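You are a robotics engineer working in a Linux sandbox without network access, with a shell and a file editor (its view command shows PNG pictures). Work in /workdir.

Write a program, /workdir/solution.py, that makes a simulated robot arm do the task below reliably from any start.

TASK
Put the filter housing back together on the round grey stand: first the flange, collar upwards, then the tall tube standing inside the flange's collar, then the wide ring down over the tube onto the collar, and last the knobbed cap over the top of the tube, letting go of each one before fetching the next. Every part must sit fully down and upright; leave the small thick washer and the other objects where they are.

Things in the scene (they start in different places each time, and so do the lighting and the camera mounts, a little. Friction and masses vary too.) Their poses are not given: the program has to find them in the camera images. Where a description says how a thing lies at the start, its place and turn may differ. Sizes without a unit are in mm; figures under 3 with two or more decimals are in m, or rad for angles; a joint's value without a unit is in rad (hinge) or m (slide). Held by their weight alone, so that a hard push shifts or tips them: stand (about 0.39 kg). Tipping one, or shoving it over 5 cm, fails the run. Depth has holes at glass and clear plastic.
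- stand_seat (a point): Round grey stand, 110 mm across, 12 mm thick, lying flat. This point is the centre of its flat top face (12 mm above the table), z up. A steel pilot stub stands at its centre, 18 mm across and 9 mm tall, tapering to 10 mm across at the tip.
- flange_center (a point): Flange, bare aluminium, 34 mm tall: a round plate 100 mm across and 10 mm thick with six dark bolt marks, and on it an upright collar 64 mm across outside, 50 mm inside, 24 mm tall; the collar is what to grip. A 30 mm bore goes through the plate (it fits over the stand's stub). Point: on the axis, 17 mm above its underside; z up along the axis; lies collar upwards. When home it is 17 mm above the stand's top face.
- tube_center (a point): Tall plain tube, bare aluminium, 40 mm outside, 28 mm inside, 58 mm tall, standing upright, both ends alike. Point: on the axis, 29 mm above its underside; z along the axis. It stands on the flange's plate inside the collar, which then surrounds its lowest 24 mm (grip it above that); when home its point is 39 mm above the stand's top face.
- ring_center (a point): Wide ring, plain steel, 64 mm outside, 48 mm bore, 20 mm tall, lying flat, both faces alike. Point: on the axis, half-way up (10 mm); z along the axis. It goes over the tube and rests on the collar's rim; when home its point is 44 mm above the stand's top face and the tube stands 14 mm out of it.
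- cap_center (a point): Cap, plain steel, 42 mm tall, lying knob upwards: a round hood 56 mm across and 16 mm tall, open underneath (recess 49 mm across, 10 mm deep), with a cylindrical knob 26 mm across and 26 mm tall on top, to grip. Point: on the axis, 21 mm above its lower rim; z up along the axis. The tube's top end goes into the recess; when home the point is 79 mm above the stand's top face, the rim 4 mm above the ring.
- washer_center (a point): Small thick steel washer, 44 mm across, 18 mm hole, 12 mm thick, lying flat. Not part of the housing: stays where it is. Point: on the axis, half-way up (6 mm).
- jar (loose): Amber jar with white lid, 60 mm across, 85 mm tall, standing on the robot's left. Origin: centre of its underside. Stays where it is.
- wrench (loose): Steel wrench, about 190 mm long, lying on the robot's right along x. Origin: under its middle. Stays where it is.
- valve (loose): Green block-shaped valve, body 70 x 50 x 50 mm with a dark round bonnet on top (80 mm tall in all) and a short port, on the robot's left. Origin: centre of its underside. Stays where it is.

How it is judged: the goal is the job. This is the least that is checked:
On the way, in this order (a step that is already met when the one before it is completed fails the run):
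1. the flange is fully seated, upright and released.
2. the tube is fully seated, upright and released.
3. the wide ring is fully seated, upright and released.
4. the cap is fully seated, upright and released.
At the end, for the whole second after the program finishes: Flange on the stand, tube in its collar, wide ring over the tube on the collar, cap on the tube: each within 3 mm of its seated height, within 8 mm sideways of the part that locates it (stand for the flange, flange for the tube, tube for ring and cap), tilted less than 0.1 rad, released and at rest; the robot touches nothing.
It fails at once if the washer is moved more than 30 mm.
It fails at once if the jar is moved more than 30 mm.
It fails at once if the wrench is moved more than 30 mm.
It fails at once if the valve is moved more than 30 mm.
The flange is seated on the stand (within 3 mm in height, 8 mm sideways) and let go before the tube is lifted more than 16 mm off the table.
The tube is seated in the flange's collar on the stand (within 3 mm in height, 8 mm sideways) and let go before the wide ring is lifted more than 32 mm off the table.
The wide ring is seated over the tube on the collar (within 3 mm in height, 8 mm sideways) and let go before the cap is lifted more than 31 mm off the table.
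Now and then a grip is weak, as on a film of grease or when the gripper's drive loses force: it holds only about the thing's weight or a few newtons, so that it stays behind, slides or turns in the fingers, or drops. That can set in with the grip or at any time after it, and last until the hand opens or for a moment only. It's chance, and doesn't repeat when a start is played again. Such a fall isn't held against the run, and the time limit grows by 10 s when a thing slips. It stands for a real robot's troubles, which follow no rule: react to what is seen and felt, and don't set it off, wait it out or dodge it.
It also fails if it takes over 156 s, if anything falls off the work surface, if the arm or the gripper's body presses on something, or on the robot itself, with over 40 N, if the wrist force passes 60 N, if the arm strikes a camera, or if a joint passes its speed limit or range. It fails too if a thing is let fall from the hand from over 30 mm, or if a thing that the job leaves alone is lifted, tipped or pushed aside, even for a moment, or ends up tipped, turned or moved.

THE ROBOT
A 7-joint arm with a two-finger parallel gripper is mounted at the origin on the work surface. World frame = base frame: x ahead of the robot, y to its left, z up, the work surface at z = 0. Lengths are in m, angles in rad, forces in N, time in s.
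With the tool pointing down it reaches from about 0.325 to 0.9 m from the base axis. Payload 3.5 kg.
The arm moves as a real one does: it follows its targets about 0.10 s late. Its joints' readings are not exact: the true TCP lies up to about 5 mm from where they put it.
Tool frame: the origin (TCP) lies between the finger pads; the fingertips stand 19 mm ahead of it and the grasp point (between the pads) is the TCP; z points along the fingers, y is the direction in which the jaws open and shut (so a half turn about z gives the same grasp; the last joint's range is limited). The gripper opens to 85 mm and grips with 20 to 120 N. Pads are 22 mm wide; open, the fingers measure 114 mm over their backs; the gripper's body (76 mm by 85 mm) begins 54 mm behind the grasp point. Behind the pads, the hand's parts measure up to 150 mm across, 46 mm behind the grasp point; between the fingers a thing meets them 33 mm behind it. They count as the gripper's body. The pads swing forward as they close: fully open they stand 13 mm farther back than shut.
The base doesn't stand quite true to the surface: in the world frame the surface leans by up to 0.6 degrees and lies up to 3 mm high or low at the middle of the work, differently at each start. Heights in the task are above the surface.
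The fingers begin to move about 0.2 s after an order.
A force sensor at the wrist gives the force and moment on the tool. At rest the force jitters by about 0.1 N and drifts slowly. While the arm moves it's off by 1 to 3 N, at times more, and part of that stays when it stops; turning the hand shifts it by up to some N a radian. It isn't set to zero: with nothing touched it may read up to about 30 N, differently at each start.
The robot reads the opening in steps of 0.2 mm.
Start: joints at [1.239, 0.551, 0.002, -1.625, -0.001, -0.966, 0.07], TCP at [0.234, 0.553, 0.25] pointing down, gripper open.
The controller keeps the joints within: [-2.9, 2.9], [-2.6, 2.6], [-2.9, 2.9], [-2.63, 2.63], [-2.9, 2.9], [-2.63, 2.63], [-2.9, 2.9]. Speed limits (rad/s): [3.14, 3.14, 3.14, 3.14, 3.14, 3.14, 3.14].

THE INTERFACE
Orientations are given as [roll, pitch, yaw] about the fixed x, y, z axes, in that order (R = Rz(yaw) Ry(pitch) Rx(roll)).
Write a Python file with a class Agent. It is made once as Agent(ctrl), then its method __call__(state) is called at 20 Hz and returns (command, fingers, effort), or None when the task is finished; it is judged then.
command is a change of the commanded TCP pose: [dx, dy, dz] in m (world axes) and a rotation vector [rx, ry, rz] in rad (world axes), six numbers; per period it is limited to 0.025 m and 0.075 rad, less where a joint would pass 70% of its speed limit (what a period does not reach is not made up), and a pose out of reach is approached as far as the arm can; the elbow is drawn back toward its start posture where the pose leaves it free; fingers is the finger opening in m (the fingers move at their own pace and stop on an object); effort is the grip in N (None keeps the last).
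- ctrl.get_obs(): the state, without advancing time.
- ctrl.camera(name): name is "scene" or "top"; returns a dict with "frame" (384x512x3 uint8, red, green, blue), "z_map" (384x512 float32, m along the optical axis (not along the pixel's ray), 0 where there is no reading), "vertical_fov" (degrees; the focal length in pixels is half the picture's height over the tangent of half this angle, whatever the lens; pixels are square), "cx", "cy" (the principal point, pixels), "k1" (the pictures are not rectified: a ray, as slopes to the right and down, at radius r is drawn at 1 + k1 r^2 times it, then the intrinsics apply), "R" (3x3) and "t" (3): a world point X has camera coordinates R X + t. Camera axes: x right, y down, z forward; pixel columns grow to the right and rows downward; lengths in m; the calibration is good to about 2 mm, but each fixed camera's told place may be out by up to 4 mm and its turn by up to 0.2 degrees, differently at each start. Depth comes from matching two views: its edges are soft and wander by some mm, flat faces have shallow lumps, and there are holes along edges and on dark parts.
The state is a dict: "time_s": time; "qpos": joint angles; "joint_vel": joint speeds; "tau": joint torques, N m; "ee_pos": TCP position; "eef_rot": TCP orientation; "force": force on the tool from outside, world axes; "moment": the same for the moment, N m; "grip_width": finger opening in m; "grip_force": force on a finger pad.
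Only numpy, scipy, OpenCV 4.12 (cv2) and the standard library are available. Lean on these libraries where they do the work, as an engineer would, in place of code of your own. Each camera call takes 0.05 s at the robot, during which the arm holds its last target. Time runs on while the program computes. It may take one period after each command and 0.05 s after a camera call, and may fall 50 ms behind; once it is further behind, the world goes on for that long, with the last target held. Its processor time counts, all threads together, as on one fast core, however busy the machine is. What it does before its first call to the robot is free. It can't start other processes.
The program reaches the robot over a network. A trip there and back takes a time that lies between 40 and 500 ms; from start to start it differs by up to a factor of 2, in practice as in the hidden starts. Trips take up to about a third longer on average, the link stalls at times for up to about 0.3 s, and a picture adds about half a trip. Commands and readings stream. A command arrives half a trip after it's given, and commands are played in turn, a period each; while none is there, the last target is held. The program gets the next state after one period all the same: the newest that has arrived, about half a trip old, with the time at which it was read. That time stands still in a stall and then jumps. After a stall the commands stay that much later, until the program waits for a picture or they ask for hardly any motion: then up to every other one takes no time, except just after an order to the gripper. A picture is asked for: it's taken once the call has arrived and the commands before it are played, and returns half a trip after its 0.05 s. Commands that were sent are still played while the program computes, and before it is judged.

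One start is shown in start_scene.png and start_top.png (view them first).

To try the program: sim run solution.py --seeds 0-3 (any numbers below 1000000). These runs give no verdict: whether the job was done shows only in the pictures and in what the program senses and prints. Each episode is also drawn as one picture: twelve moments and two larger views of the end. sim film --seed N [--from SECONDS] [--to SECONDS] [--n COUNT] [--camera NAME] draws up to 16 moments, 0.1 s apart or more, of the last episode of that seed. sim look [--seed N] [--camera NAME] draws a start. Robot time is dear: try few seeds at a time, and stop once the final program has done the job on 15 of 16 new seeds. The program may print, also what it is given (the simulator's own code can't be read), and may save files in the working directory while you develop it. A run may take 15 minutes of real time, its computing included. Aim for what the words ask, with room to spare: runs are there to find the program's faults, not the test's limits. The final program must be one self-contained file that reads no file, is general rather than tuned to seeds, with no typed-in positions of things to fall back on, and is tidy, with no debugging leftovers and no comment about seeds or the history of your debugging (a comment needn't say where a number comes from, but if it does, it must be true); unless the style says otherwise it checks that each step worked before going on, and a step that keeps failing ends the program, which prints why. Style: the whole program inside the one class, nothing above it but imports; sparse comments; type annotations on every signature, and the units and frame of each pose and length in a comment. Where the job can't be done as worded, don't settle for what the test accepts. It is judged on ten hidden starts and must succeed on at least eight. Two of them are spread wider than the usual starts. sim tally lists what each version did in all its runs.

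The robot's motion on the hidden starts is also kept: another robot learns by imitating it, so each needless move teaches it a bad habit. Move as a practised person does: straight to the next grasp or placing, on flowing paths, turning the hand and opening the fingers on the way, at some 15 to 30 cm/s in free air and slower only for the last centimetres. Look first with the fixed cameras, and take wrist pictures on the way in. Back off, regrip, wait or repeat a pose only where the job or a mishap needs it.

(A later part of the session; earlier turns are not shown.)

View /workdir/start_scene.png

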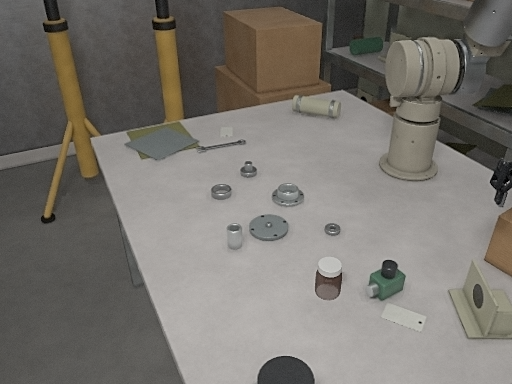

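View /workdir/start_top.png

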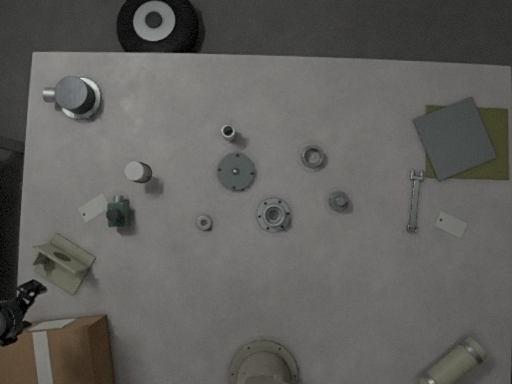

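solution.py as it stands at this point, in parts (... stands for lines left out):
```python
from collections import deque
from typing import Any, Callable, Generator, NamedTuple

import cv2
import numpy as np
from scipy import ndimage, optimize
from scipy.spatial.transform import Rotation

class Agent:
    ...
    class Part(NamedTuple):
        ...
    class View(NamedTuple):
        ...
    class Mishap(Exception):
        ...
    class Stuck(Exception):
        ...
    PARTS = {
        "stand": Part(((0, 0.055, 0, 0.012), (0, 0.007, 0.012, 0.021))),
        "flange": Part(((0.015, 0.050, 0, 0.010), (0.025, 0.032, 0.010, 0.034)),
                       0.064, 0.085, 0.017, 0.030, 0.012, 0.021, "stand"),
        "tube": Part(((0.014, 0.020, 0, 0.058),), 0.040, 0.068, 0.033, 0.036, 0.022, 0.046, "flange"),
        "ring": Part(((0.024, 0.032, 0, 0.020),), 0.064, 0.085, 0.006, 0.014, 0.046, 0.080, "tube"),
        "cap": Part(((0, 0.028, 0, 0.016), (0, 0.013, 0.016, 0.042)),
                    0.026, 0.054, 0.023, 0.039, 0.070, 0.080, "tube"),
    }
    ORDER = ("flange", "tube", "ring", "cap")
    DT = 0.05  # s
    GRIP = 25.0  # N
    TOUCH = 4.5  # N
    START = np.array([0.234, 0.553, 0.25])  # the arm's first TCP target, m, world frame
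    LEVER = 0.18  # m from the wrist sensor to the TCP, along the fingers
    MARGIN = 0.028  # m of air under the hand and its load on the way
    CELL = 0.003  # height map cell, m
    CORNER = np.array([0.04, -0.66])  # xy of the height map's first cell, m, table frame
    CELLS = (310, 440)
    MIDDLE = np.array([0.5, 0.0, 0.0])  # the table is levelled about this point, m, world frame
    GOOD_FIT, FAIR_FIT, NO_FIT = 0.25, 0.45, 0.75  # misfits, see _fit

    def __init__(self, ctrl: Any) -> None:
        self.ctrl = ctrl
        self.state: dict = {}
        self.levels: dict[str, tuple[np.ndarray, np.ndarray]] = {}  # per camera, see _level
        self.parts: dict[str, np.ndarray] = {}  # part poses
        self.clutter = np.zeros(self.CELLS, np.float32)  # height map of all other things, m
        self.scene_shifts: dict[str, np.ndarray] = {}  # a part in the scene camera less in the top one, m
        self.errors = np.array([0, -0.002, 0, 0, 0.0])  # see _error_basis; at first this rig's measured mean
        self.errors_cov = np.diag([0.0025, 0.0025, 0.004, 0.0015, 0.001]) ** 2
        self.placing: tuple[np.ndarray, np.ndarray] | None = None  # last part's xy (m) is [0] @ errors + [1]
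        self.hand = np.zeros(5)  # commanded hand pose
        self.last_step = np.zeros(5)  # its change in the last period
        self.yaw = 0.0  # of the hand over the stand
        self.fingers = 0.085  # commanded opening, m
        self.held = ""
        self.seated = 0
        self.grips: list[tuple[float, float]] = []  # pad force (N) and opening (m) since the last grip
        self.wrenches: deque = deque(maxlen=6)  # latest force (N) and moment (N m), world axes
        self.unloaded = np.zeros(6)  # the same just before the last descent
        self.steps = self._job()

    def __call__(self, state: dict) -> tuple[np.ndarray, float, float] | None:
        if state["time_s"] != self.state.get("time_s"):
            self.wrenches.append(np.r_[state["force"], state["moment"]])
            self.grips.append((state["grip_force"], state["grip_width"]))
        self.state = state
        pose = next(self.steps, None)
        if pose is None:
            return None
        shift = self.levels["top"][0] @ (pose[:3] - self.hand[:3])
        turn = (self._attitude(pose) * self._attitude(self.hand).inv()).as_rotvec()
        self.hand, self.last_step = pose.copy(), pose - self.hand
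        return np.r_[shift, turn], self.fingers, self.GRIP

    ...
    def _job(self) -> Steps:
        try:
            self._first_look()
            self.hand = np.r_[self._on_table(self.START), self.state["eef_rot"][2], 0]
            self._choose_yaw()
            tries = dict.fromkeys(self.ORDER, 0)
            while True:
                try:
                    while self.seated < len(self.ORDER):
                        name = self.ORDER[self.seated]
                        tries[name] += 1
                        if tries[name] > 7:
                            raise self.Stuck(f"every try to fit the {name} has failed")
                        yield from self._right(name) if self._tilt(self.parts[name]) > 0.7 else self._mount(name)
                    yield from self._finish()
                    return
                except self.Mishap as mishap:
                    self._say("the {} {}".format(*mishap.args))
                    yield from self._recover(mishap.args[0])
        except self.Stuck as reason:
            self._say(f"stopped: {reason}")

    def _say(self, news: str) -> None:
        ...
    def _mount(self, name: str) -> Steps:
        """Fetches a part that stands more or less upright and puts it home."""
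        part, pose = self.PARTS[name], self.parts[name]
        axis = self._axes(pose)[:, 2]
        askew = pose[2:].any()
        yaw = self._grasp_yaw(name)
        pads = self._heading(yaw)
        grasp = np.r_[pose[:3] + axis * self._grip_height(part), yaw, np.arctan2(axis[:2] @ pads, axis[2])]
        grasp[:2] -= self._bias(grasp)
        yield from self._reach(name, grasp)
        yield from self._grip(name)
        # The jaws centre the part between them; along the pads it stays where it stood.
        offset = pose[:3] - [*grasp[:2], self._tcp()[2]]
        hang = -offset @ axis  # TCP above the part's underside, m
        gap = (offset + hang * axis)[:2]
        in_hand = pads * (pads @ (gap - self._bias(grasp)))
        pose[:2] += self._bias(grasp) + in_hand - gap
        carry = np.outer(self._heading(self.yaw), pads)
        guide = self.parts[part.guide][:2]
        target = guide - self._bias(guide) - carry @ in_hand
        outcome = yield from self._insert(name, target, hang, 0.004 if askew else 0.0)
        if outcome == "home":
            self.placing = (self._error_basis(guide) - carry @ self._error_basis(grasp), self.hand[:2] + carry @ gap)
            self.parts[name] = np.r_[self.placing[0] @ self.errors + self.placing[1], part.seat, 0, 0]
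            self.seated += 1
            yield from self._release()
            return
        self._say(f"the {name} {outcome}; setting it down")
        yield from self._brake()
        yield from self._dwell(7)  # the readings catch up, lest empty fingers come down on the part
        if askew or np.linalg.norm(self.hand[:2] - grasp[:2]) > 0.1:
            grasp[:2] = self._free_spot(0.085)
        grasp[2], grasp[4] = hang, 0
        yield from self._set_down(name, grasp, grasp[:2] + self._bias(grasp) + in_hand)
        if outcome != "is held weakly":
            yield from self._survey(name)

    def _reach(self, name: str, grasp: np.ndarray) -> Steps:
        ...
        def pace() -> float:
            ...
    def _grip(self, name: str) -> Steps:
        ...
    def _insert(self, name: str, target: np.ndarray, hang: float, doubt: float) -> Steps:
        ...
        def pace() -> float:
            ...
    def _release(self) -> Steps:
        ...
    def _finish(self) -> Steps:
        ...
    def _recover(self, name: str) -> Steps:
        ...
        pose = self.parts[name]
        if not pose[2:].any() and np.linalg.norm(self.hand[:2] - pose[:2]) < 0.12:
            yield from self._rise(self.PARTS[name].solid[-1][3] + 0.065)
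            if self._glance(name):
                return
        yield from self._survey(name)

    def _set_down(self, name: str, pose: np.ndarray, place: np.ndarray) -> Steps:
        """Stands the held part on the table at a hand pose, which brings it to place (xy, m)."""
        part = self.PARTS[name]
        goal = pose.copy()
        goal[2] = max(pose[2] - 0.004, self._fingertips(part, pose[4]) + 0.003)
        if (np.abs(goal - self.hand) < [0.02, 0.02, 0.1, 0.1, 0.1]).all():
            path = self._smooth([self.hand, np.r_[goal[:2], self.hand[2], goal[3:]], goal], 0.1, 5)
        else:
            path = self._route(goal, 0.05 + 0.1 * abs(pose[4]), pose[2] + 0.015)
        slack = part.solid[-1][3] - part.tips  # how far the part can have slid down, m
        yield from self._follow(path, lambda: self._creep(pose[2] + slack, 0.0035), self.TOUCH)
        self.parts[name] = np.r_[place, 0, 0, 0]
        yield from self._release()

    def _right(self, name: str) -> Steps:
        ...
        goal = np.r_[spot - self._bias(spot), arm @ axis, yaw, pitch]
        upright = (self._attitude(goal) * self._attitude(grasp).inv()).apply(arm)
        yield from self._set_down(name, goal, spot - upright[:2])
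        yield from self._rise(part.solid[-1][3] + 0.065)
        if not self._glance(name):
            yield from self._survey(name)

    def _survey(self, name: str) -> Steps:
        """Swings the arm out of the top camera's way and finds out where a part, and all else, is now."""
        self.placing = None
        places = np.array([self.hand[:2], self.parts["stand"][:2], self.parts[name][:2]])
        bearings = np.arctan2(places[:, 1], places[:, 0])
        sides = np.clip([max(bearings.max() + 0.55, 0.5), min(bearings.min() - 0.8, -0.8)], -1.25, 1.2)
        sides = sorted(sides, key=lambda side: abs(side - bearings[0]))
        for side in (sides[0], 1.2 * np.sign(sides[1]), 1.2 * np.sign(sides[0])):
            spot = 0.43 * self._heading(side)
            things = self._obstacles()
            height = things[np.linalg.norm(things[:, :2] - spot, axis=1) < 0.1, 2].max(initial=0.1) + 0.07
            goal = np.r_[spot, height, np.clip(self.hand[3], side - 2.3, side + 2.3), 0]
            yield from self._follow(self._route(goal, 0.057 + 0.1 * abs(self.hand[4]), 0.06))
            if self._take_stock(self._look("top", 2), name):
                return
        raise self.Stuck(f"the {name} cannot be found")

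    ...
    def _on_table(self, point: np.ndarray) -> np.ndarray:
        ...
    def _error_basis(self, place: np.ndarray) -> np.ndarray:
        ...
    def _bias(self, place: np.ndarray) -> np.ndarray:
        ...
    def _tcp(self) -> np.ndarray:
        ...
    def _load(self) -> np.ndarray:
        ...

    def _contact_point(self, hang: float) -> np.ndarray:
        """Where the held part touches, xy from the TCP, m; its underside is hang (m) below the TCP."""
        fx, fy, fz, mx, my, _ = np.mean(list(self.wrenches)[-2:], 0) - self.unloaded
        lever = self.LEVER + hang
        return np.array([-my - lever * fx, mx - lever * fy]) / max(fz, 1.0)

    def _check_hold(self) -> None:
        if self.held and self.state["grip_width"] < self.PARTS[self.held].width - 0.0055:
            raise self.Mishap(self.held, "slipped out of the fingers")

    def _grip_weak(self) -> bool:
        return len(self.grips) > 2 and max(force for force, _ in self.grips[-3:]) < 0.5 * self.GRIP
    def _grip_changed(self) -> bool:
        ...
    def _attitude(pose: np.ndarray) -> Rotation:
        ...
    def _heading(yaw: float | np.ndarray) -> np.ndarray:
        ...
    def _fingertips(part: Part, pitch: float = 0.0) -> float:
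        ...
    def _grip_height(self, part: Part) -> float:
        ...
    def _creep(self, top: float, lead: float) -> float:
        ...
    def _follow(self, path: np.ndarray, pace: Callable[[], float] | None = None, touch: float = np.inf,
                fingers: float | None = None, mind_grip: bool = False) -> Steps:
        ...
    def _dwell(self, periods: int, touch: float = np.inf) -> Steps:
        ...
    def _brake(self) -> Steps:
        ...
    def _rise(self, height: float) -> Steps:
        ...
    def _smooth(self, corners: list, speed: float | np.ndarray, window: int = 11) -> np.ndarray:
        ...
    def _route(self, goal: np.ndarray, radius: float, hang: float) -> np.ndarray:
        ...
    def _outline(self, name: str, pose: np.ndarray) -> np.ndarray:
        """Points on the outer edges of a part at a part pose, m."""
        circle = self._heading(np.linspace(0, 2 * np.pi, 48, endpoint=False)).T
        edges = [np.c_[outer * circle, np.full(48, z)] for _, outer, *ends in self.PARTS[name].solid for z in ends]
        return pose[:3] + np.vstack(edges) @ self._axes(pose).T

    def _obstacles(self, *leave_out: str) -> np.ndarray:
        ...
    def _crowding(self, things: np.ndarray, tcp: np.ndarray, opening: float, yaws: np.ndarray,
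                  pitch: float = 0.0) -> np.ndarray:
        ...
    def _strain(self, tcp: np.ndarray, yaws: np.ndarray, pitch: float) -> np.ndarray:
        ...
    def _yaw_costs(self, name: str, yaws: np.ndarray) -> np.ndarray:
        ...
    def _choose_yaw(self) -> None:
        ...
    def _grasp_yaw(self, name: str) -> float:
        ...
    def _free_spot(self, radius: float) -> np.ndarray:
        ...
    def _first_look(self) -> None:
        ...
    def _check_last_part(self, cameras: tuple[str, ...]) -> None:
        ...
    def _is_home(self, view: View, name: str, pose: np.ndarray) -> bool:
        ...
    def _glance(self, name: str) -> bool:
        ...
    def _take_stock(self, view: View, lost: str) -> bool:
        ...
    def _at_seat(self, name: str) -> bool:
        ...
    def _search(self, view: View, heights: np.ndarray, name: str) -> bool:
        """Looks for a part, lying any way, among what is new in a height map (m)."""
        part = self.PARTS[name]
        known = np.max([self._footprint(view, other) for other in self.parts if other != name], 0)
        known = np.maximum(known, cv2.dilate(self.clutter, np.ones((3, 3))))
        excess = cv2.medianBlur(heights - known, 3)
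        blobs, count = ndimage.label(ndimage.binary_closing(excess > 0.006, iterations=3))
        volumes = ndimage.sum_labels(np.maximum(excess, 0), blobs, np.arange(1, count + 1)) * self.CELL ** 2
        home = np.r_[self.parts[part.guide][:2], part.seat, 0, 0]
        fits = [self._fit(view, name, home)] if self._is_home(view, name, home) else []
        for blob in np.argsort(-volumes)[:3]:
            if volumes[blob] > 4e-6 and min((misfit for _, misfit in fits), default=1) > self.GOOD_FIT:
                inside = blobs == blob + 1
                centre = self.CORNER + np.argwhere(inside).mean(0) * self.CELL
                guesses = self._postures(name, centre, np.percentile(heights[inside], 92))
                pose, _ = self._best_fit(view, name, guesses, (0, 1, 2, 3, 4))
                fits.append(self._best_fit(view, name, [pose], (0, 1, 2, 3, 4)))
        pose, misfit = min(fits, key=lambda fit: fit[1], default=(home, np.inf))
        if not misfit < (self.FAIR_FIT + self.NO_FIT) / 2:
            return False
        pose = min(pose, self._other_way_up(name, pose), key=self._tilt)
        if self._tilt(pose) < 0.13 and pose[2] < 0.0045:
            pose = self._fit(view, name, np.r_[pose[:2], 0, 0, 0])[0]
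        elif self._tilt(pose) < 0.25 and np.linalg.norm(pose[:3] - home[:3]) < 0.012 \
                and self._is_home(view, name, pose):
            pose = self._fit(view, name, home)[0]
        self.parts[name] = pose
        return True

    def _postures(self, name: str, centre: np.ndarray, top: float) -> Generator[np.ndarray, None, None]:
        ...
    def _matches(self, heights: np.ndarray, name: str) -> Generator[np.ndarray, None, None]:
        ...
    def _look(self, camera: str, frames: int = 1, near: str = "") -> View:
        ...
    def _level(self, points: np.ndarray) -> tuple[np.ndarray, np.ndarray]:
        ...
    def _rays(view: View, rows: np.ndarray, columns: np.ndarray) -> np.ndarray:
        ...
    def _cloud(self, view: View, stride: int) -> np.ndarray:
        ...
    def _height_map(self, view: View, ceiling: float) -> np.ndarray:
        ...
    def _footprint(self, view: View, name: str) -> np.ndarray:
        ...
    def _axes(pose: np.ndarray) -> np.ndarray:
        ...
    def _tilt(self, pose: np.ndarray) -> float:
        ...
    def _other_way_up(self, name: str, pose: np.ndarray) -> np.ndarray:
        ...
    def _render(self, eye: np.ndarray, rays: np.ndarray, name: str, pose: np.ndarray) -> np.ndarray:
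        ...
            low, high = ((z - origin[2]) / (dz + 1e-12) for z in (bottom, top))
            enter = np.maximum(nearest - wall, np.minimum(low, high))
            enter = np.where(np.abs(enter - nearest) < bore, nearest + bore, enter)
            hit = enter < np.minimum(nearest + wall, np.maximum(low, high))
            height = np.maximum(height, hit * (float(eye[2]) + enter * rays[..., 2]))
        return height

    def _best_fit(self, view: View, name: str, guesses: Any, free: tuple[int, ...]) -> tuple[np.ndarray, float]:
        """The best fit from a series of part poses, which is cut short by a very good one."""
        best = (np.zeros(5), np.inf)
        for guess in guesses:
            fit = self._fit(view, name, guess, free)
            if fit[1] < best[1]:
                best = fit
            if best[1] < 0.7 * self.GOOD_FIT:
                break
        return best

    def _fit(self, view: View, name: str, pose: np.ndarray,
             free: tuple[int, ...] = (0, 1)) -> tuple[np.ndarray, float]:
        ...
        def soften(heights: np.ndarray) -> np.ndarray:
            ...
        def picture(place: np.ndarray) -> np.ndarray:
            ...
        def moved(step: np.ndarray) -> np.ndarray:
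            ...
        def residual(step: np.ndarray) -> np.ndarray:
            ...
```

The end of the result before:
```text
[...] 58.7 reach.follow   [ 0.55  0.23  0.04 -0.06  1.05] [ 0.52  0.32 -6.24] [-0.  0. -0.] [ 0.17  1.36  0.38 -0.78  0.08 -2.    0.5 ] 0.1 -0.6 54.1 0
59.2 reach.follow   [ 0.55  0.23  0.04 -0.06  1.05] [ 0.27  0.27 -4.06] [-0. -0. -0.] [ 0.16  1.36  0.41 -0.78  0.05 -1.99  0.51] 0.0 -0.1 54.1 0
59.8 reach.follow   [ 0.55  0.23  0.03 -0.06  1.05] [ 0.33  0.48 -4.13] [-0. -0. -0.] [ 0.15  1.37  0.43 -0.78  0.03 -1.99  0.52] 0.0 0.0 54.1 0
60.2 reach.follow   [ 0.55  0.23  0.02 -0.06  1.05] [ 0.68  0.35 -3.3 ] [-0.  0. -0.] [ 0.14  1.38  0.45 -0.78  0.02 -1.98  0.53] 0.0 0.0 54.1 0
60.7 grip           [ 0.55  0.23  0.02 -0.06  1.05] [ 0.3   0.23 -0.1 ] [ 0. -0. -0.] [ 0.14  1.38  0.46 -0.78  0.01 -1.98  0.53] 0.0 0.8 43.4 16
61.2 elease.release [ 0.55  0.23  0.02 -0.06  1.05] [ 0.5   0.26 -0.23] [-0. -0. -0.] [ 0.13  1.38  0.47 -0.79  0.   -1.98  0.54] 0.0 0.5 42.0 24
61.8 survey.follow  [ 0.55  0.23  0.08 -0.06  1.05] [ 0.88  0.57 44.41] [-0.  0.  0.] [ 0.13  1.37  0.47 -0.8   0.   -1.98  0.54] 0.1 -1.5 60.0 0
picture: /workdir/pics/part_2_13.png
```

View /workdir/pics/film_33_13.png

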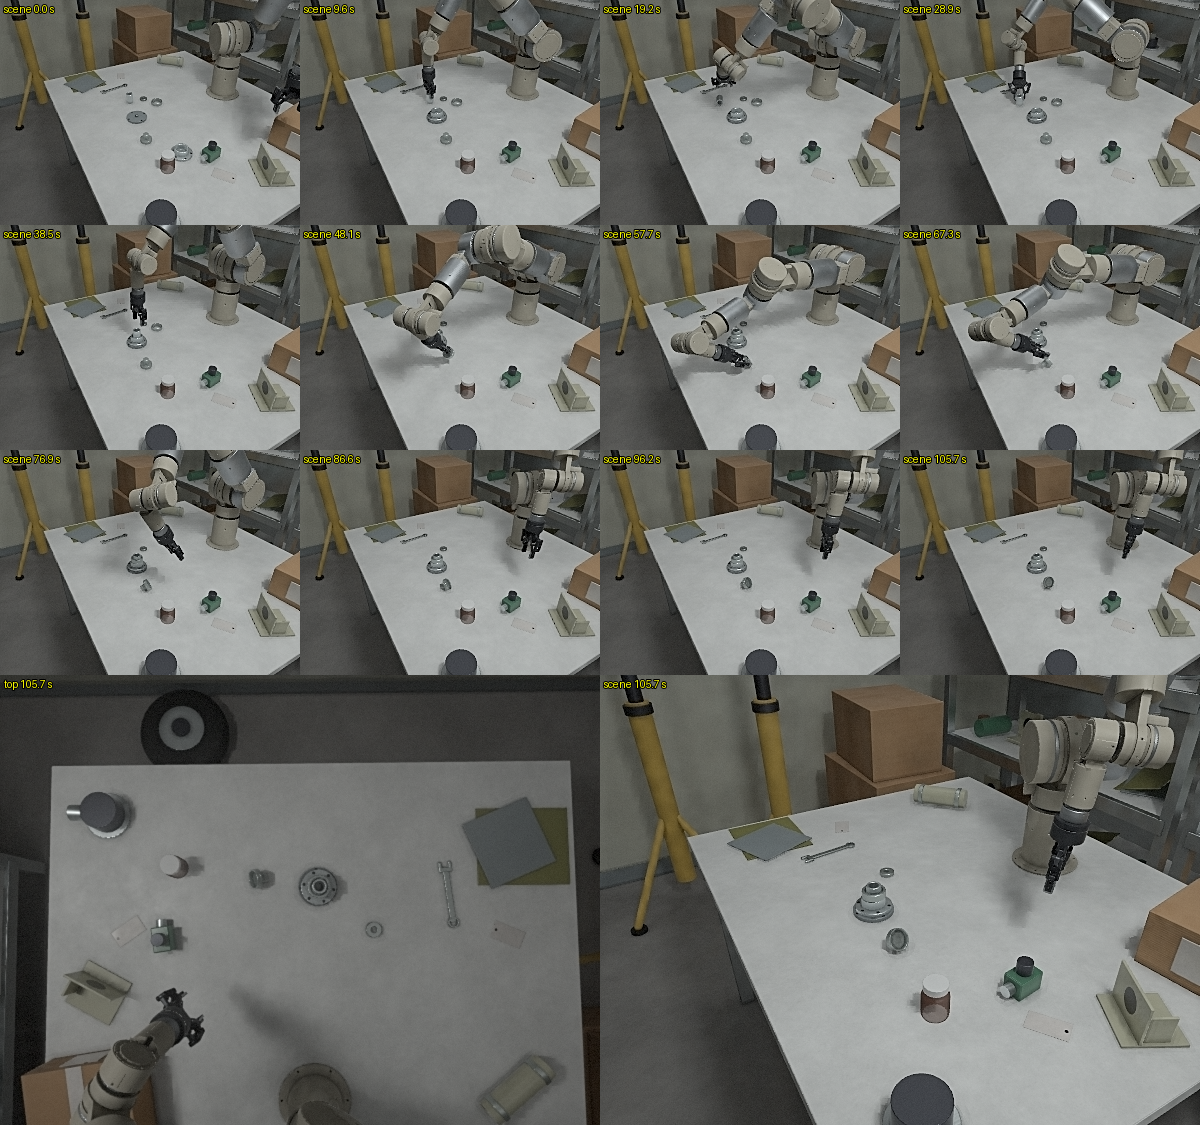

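```bash
cd /workdir; python3 - <<'E'
s=open('solution.py').read()
def rep(a,b):
    global s
    assert s.count(a)==1,(a,s.count(a));s=s.replace(a,b)
a=s.index("    def _set_down(");b=s.index("    def _survey(")
s=s[:a]+'''    def _set_down(self, name: str, pose: np.ndarray, place: np.ndarray, slack: float) -> Steps:
        """Stands the held part on the table at place (xy, m) with a hand pose; it may hang slack (m) lower."""
        goal = pose.copy()
        goal[2] = max(pose[2] - 0.004, self._fingertips(self.PARTS[name], pose[4]) + 0.003)
        if (np.abs(goal - self.hand) < [0.02, 0.02, 0.1, 0.1, 0.1]).all():
            path = self._smooth([self.hand, np.r_[goal[:2], self.hand[2], goal[3:]], goal], 0.1, 5)
        else:
            path = self._route(goal, 0.05 + 0.1 * abs(pose[4]), pose[2] + 0.015)
        yield from self._follow(path, lambda: self._creep(pose[2] + slack, 0.0035), self.TOUCH)
        self.parts[name] = np.r_[place, 0, 0, 0]
        yield from self._release()

    def _right(self, name: str) -> Steps:
        """Stands a part up that lies on its side, the hand leaning first one way and then the other."""
        part = self.PARTS[name]
        things = self._obstacles(name)
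        plans = []
        for pose, share in product((self.parts[name], self._other_way_up(name, self.parts[name])), (0.35, 0.5)):
            axis, tilt = self._axes(pose)[:, 2], self._tilt(pose)
            if tilt > 2.3:
                continue
            # After a quarter turn at most, the part settles on its underside by itself.
            sense = np.copysign(1.0, axis[:2] @ pose[:2])
            yaw, turn = np.arctan2(sense * axis[1], sense * axis[0]), sense * min(tilt, np.pi / 2)
            tcp = pose[:3] + axis * part.side
            upwards = np.array([0, 0, 1]) - axis * axis[2]
            tcp += upwards / upwards[2] * max(self._fingertips(part, share * turn) + 0.006 - tcp[2], 0)
            cost = self._crowding(things, tcp, part.opening, np.array([yaw]), share * turn)[0]
            cost += self._strain(tcp[:2], np.array([yaw]), share * turn)[0] + tilt - 4 * share
            plans.append((cost, np.r_[tcp, yaw, share * turn], turn, pose))
        if not plans:
            raise self.Stuck(f"the {name} lies upside down")
        _, grasp, turn, pose = min(plans, key=lambda plan: plan[0])
        outline = self._outline(name, pose) - grasp[:3]
        grasp[:2] -= self._bias(grasp)
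        self._say(f"the {name} lies on its side; standing it up")
        yield from self._reach(name, grasp)
        yield from self._grip(name)
        spot, pitch = self._free_spot(0.12), grasp[4] - turn
        yaws = np.arctan2(spot[1], spot[0]) + np.radians(np.arange(-130, 131, 10.0))
        yaw = yaws[(self._strain(spot, yaws, pitch) + 0.3 * (yaws - grasp[3]) ** 2).argmin()]
        goal = np.r_[spot - self._bias(spot), 0, yaw, pitch]
        outline = (self._attitude(goal) * self._attitude(grasp).inv()).apply(outline)
        goal[2] = -outline[:, 2].min()
        yield from self._set_down(name, goal, spot + outline[:self.EDGE_POINTS, :2].mean(0), 0.008)
        yield from self._rise(part.solid[-1][3] + 0.065)
        if not self._glance(name):
            yield from self._survey(name)

'''+s[b:]
rep("from typing","from itertools import product\nfrom typing")
rep("    GOOD_FIT, FAIR","    EDGE_POINTS = 48  # on each circle of a part's outline\n    GOOD_FIT, FAIR")
rep("2 * np.pi, 48, endpoint","2 * np.pi, self.EDGE_POINTS, endpoint")
rep('''        edges = [np.c_[outer * circle, np.full(48, z)] for _, outer, *ends in self.PARTS[name].solid for z in ends]
''','''        edges = [np.c_[outer * circle, np.full(len(circle), z)]
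                 for _, outer, *ends in self.PARTS[name].solid for z in ends]
''')
rep('''        yield from self._set_down(name, grasp, grasp[:2] + self._bias(grasp) + in_hand)
''','''        place = grasp[:2] + self._bias(grasp) + in_hand
        yield from self._set_down(name, grasp, place, part.solid[-1][3] - part.tips)
''')
rep('''            pose = self._fit(view, name, home)[0]
''','''            pose = self._fit(view, name, home)[0]
        else:
            pose[2] -= min(self._outline(name, pose)[:, 2].min(), 0)
''')
rep('''            if self._take_stock(self._look("top", 2), name):
                return
''','''            found = self._take_stock(self._look("top", 2), name)
            yield self.hand
            self._resync()
            if found:
                return
''')
rep('''        turn = (self._attitude(pose) * self._attitude(self.hand).inv()).as_rotvec()
''','''        turn = (self._attitude(pose) * self.attitude.inv()).as_rotvec()
        turn *= 0.07 / max(np.linalg.norm(turn), 0.07)
        self.attitude = Rotation.from_rotvec(turn) * self.attitude
''')
rep('''        self.last_step = np.zeros(5)  # its change in the last period
''','''        self.last_step = np.zeros(5)  # its change in the last period
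        self.attitude = Rotation.identity()  # commanded tool orientation, world axes
''')
rep('''            self._choose_yaw()
''','''            self.attitude = self._attitude(self.hand)
            self._choose_yaw()
''')
rep('''    def _check_hold(''','''    def _resync(self) -> None:
        """With the arm at rest, writes off what it has dropped of its commands at a reach or speed limit."""
        attitude = Rotation.from_euler("xyz", self.state["eef_rot"])
        if (attitude * self.attitude.inv()).magnitude() > 0.02:
            self.attitude = attitude
        if np.linalg.norm(self._tcp() - self.hand[:3]) > 0.003:
            self.hand[:3] = self._tcp()

    def _check_hold(''')
rep("guesses: Any,","guesses: Iterable[np.ndarray],\n                 ")
rep("Generator, Named","Generator, Iterable, Named")
open('solution.py','w').write(s)
E
(cat solution.py dev_tail.py inj.py; echo "Agent.TIP={'cap':(.6,1.2,.055)};Agent.DROP={'flange':.05,'tube':.045}") > dev.py; sim run dev.py --seeds 13
(cat solution.py dev_tail.py inj.py; echo "Agent.DROP={'flange':.075,'tube':.07,'ring':.05,'cap':.06}") > dev.py; sim run dev.py --seeds 14-15
```

```text
seed 13: ran (72.23 s, 0.4 s of it while the program computed)
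  peaks (forces smoothed over 0.04 s; joint_speed as a share of its limit): {'wrist_N': 17.21, 'joint_speed': 0.7}
  printed:
    LOG 5544
    INJECT drop flange 4.95 [0.587 0.031 0.088 0.    0.   ]
    5.7 s: the flange slipped out of the fingers
        home? flange top True 0.09 [  46.2 -355.3   12.3]
        home? flange top True 0.08 [  46.1 -355.    12.1]
        search flange True [ 0.593 -0.023  0.012  0.     0.   ] 0.08408634271469861
    INJECT drop tube 11.8417 [ 0.584 -0.059  0.124  0.     0.   ]
    12.5 s: the tube slipped out of the fingers
        home? tube top True 0.67 [ 39.2 161.5  18.3]
        search tube True [ 0.591 -0.035  0.037 -0.788  0.182] 0.0705352455390455
    14.9 s: the tube lies on its side; standing it up
    23.6 release tube bias [ 0. -2.  0.  0.  0.] yaw 0.00
        glance tube True [0. 0. 0. 0. 0.]
        home seat err -0.0 pick yaw 0.00 grip ptp [1.12 0.  ]
    32.2 release tube bias [ 0. -2.  0.  0.  0.] yaw 0.00
        home? tube top True 0.18 [-5.4 -1.4 -0.2]
        home seat err 0.2 pick yaw 0.00 grip ptp [0.368 0.   ]
    38.6 release ring bias [ 0.    -2.008 -6.102 -0.182 -0.738] yaw 0.00
        home? ring top True 0.30 [-1.4  0.1 -0.9]
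    45.0 release cap bias [ 0.    -2.051 -5.486 -0.221 -0.639] yaw 0.00
    INJECT tip cap [0.637 0.18 ]
    46.4 s: the cap tipped
        glance cap False [0. 0. 0. 0. 0.]
        home? cap top False 0.99 [  -4.2 -193.3  -18. ]
        search cap True [0.636 0.189 0.032 1.53  1.427] 0.20881333715601227
    49.8 s: the cap lies on its side; standing it up
    59.9 release cap bias [ 0.    -2.051 -5.486 -0.221 -0.639] yaw 0.00
        glance cap True [-3.029 -6.016  0.     0.     0.   ]
        is held weakly seat err -62.7 pick yaw 0.00 grip ptp [1.064 0.191]
    64.7 s: the cap is held weakly; setting it down
    64.9 s: the cap slipped out of the fingers
        glance cap True [-2.279 -2.487  0.     0.     0.   ]
        home seat err 0.1 pick yaw 0.00 grip ptp [0.684 0.   ]
    69.7 release cap bias [ 0.    -2.051 -5.486 -0.221 -0.639] yaw 0.00
        home? cap scene True 0.14 [ 3.   2.5 -0.8]
    70.6 s: the housing is assembled
seed 13 drawn, picture: /workdir/pics/film_34_13.png
1 run
seed 14: ran (117.15 s, 1.14 s of it while the program computed)
  peaks (forces smoothed over 0.04 s; joint_speed as a share of its limit): {'wrist_N': 20.45, 'joint_speed': 0.47}
  printed:
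    LOG 9260
    INJECT drop flange 5.5417 [ 0.556 -0.18   0.095  0.524  0.   ]
        is held weakly seat err 43.1 pick yaw 0.52 grip ptp [28.154  8.213]
    6.0 s: the flange is held weakly; setting it down
    6.2 s: the flange slipped out of the fingers
        home? flange top False 0.94 [  20.4 -402.3  -15.3]
        search flange True [ 0.55  -0.184  0.01  -0.2   -0.028] 0.04615550717948074
    16.9 s: the flange caught on the stand; moving it over
    18.7 s: the flange caught on the stand; moving it over
    20.6 s: the flange caught on the stand; moving it over
    21.9 s: the flange caught on the stand; moving it over
        does not go home seat err 7.9 pick yaw 0.96 grip ptp [1.976 0.   ]
    23.3 s: the flange does not go home; setting it down
    26.5 release flange bias [ 0. -2.  0.  0.  0.] yaw 0.52
        home? flange top False 0.92 [136.5 -25.3 -18.3]
        search flange True [ 0.419 -0.218  0.     0.     0.   ] 0.05653780124357998
        home seat err 0.4 pick yaw 0.52 grip ptp [0.511 0.   ]
    35.2 release flange bias [ 0. -2.  0.  0.  0.] yaw 0.52
        home? flange top True 0.08 [-3.9  4.7  0. ]
    INJECT drop tube 39.9583 [ 0.55  -0.187  0.127  0.524  0.   ]
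        is held weakly seat err 50.4 pick yaw 0.52 grip ptp [25.471  8.786]
    40.4 s: the tube is held weakly; setting it down
    40.7 s: the tube slipped out of the fingers
        home? tube top False 0.61 [  23.3 -312.9   34.9]
        search tube True [ 0.55  -0.233  0.036  0.75   0.16 ] 0.05778359212854834
    43.3 s: the tube lies on its side; standing it up
    52.4 release tube bias [-1.885  1.265 -1.469 -1.151  0.371] yaw 0.52
        glance tube True [-2.918 -3.392  0.     0.     0.   ]
        home seat err -0.0 pick yaw 0.52 grip ptp [0.565 0.   ]
    62.0 release tube bias [-1.885  1.265 -1.469 -1.151  0.371] yaw 0.52
        home? tube top True 0.15 [ 2.6  2.1 -2.1]
    INJECT drop ring 67.2667 [ 0.567 -0.206  0.126  0.524  0.   ]
    68.1 s: the ring slipped out of the fingers
        home? ring top False 0.69 [ -98.  -370.6   51.7]
        search ring True [ 0.547 -0.245  0.067 -0.912  0.41 ] 0.2791475205486447
        home? tube top True 0.19 [-9.  -7.9 -4.3]
        home? tube top True 0.20 [-8.9 -7.5 -2.3]
        search tube True [ 0.544 -0.248  0.022  0.     0.   ] 0.18397520190248856
    71.5 s: the ring lies on its side; standing it up
    79.3 release ring bias [-2.364  2.095 -2.372 -0.3    0.198] yaw 0.52
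        glance ring True [0. 0. 0. 0. 0.]
        home seat err 0.5 pick yaw 0.52 grip ptp [0.492 0.   ]
    86.8 release ring bias [-2.364  2.095 -2.372 -0.3    0.198] yaw 0.52
        home? ring top True 0.32 [-1.3 -0.1 -0. ]
    INJECT drop cap 90.725 [ 0.551 -0.191  0.139  0.524  0.   ]
        is held weakly seat err 37.7 pick yaw 0.52 grip ptp [25.409  9.168]
    91.2 s: the cap is held weakly; setting it down
    91.4 s: the cap slipped out of the fingers
        home? cap top False 0.92 [ -10.8 -174.    24.7]
        search cap True [ 0.57  -0.068  0.032  1.817 -1.049] 0.38120857426129184
    94.2 s: the cap lies on its side; standing it up
    105.9 release cap bias [-2.373  2.111 -3.378 -0.403  0.226] yaw 0.52
        glance cap True [ -5.689 -15.06    0.      0.      0.   ]
    112.2 s: the cap caught on the tube; moving it over
        home seat err 0.1 pick yaw 0.52 grip ptp [1.143 0.   ]
    114.2 release cap bias [-2.373  2.111 -3.378 -0.403  0.226] yaw 0.52
        home? cap scene True 0.27 [ 0.1 -6.5 -1. ]
    115.3 s: the housing is assembled
seed 15: ran (112.74 s, 1.0 s of it while the program computed)
  peaks (forces smoothed over 0.04 s; joint_speed as a share of its limit): {'wrist_N': 19.72, 'joint_speed': 0.56}
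  printed:
    LOG 5612
    INJECT drop flange 6.225 [0.542 0.101 0.104 0.262 0.   ]
    7.0 s: the flange slipped out of the fingers
        home? flange top False 0.95 [  3.4 337.8 -17.7]
        search flange True [0.539 0.101 0.008 0.171 0.006] 0.03565209348886635
    16.7 s: the flange caught on the stand; moving it over
    18.3 s: the flange caught on the stand; moving it over
    19.8 s: the flange caught on the stand; moving it over
    21.4 s: the flange caught on the stand; moving it over
        does not go home seat err 6.9 pick yaw 0.52 grip ptp [1.514 0.   ]
    22.9 s: the flange does not go home; setting it down
    26.2 release flange bias [ 0. -2.  0.  0.  0.] yaw 0.26
        home? flange top False 0.85 [ 72.  126.7 -17.8]
        search flange True [0.471 0.053 0.    0.    0.   ] 0.0551938203617758
        home seat err 0.1 pick yaw 0.26 grip ptp [0.879 0.   ]
    34.9 release flange bias [ 0. -2.  0.  0.  0.] yaw 0.26
        home? flange top True 0.11 [-0.1  0.9 -0.5]
    INJECT drop tube 38.7583 [0.549 0.108 0.124 0.262 0.   ]
        is held weakly seat err 55.0 pick yaw 0.26 grip ptp [25.335  8.404]
    39.2 s: the tube is held weakly; setting it down
    39.4 s: the tube slipped out of the fingers
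        home? tube top True 0.67 [-19.1 190.7  25.9]
        search tube True [ 0.547  0.159  0.044 -0.987 -0.323] 0.06941577812484472
    41.5 s: the tube lies on its side; standing it up
    49.8 release tube bias [-0.119 -1.555 -0.127  0.011  0.045] yaw 0.26
        glance tube True [-7.567  3.921  0.     0.     0.   ]
        home seat err -2.2 pick yaw 0.26 grip ptp [9.805 0.955]
    61.8 release tube bias [-0.119 -1.555 -0.127  0.011  0.045] yaw 0.26
        home? tube top True 0.22 [-1.4 -1.3 -0. ]
    INJECT drop ring 65.4833 [0.579 0.194 0.126 0.262 0.   ]
        is held weakly seat err 58.4 pick yaw 0.26 grip ptp [27.99   8.595]
    65.9 s: the ring is held weakly; setting it down
    66.1 s: the ring slipped out of the fingers
        home? ring top False 0.68 [-131.3  -61.3   50.7]
        search ring True [ 0.539  0.173  0.066 -0.173  0.836] 0.28764715082114695
    68.8 s: the ring lies on its side; standing it up
    76.1 release ring bias [-0.095 -1.646 -1.458 -0.083 -0.173] yaw 0.26
        glance ring True [-6.091  2.44   0.     0.     0.   ]
        home seat err 0.2 pick yaw 0.26 grip ptp [0.541 0.   ]
    84.0 release ring bias [-0.095 -1.646 -1.458 -0.083 -0.173] yaw 0.26
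        home? ring scene True 0.15 [ 0.5 -0.6 -0.8]
    INJECT drop cap 87.575 [0.586 0.139 0.134 0.262 0.   ]
        is held weakly seat err 38.0 pick yaw 0.26 grip ptp [28.05  9.55]
    88.1 s: the cap is held weakly; setting it down
    88.3 s: the cap slipped out of the fingers
        glance cap False [0. 0. 0. 0. 0.]
        home? cap top False 0.88 [-119.8   96.5    4.1]
        search cap True [ 0.662  0.044  0.033 -1.934 -0.88 ] 0.23707798434566163
    90.6 s: the cap lies on its side; standing it up
    102.8 release cap bias [-0.098 -1.633 -1.65  -0.076 -0.194] yaw 0.26
        glance cap True [-7.896 16.559  0.     0.     0.   ]
        home seat err -0.4 pick yaw 0.26 grip ptp [0.721 0.   ]
    110.2 release cap bias [-0.098 -1.633 -1.65  -0.076 -0.194] yaw 0.26
        home? cap scene True 0.17 [0.4 1.  0. ]
    111.1 s: the housing is assembled
seed 14 drawn, picture: /workdir/pics/film_36_14.png
seed 15 drawn, picture: /workdir/pics/film_36_15.png
2 run
```

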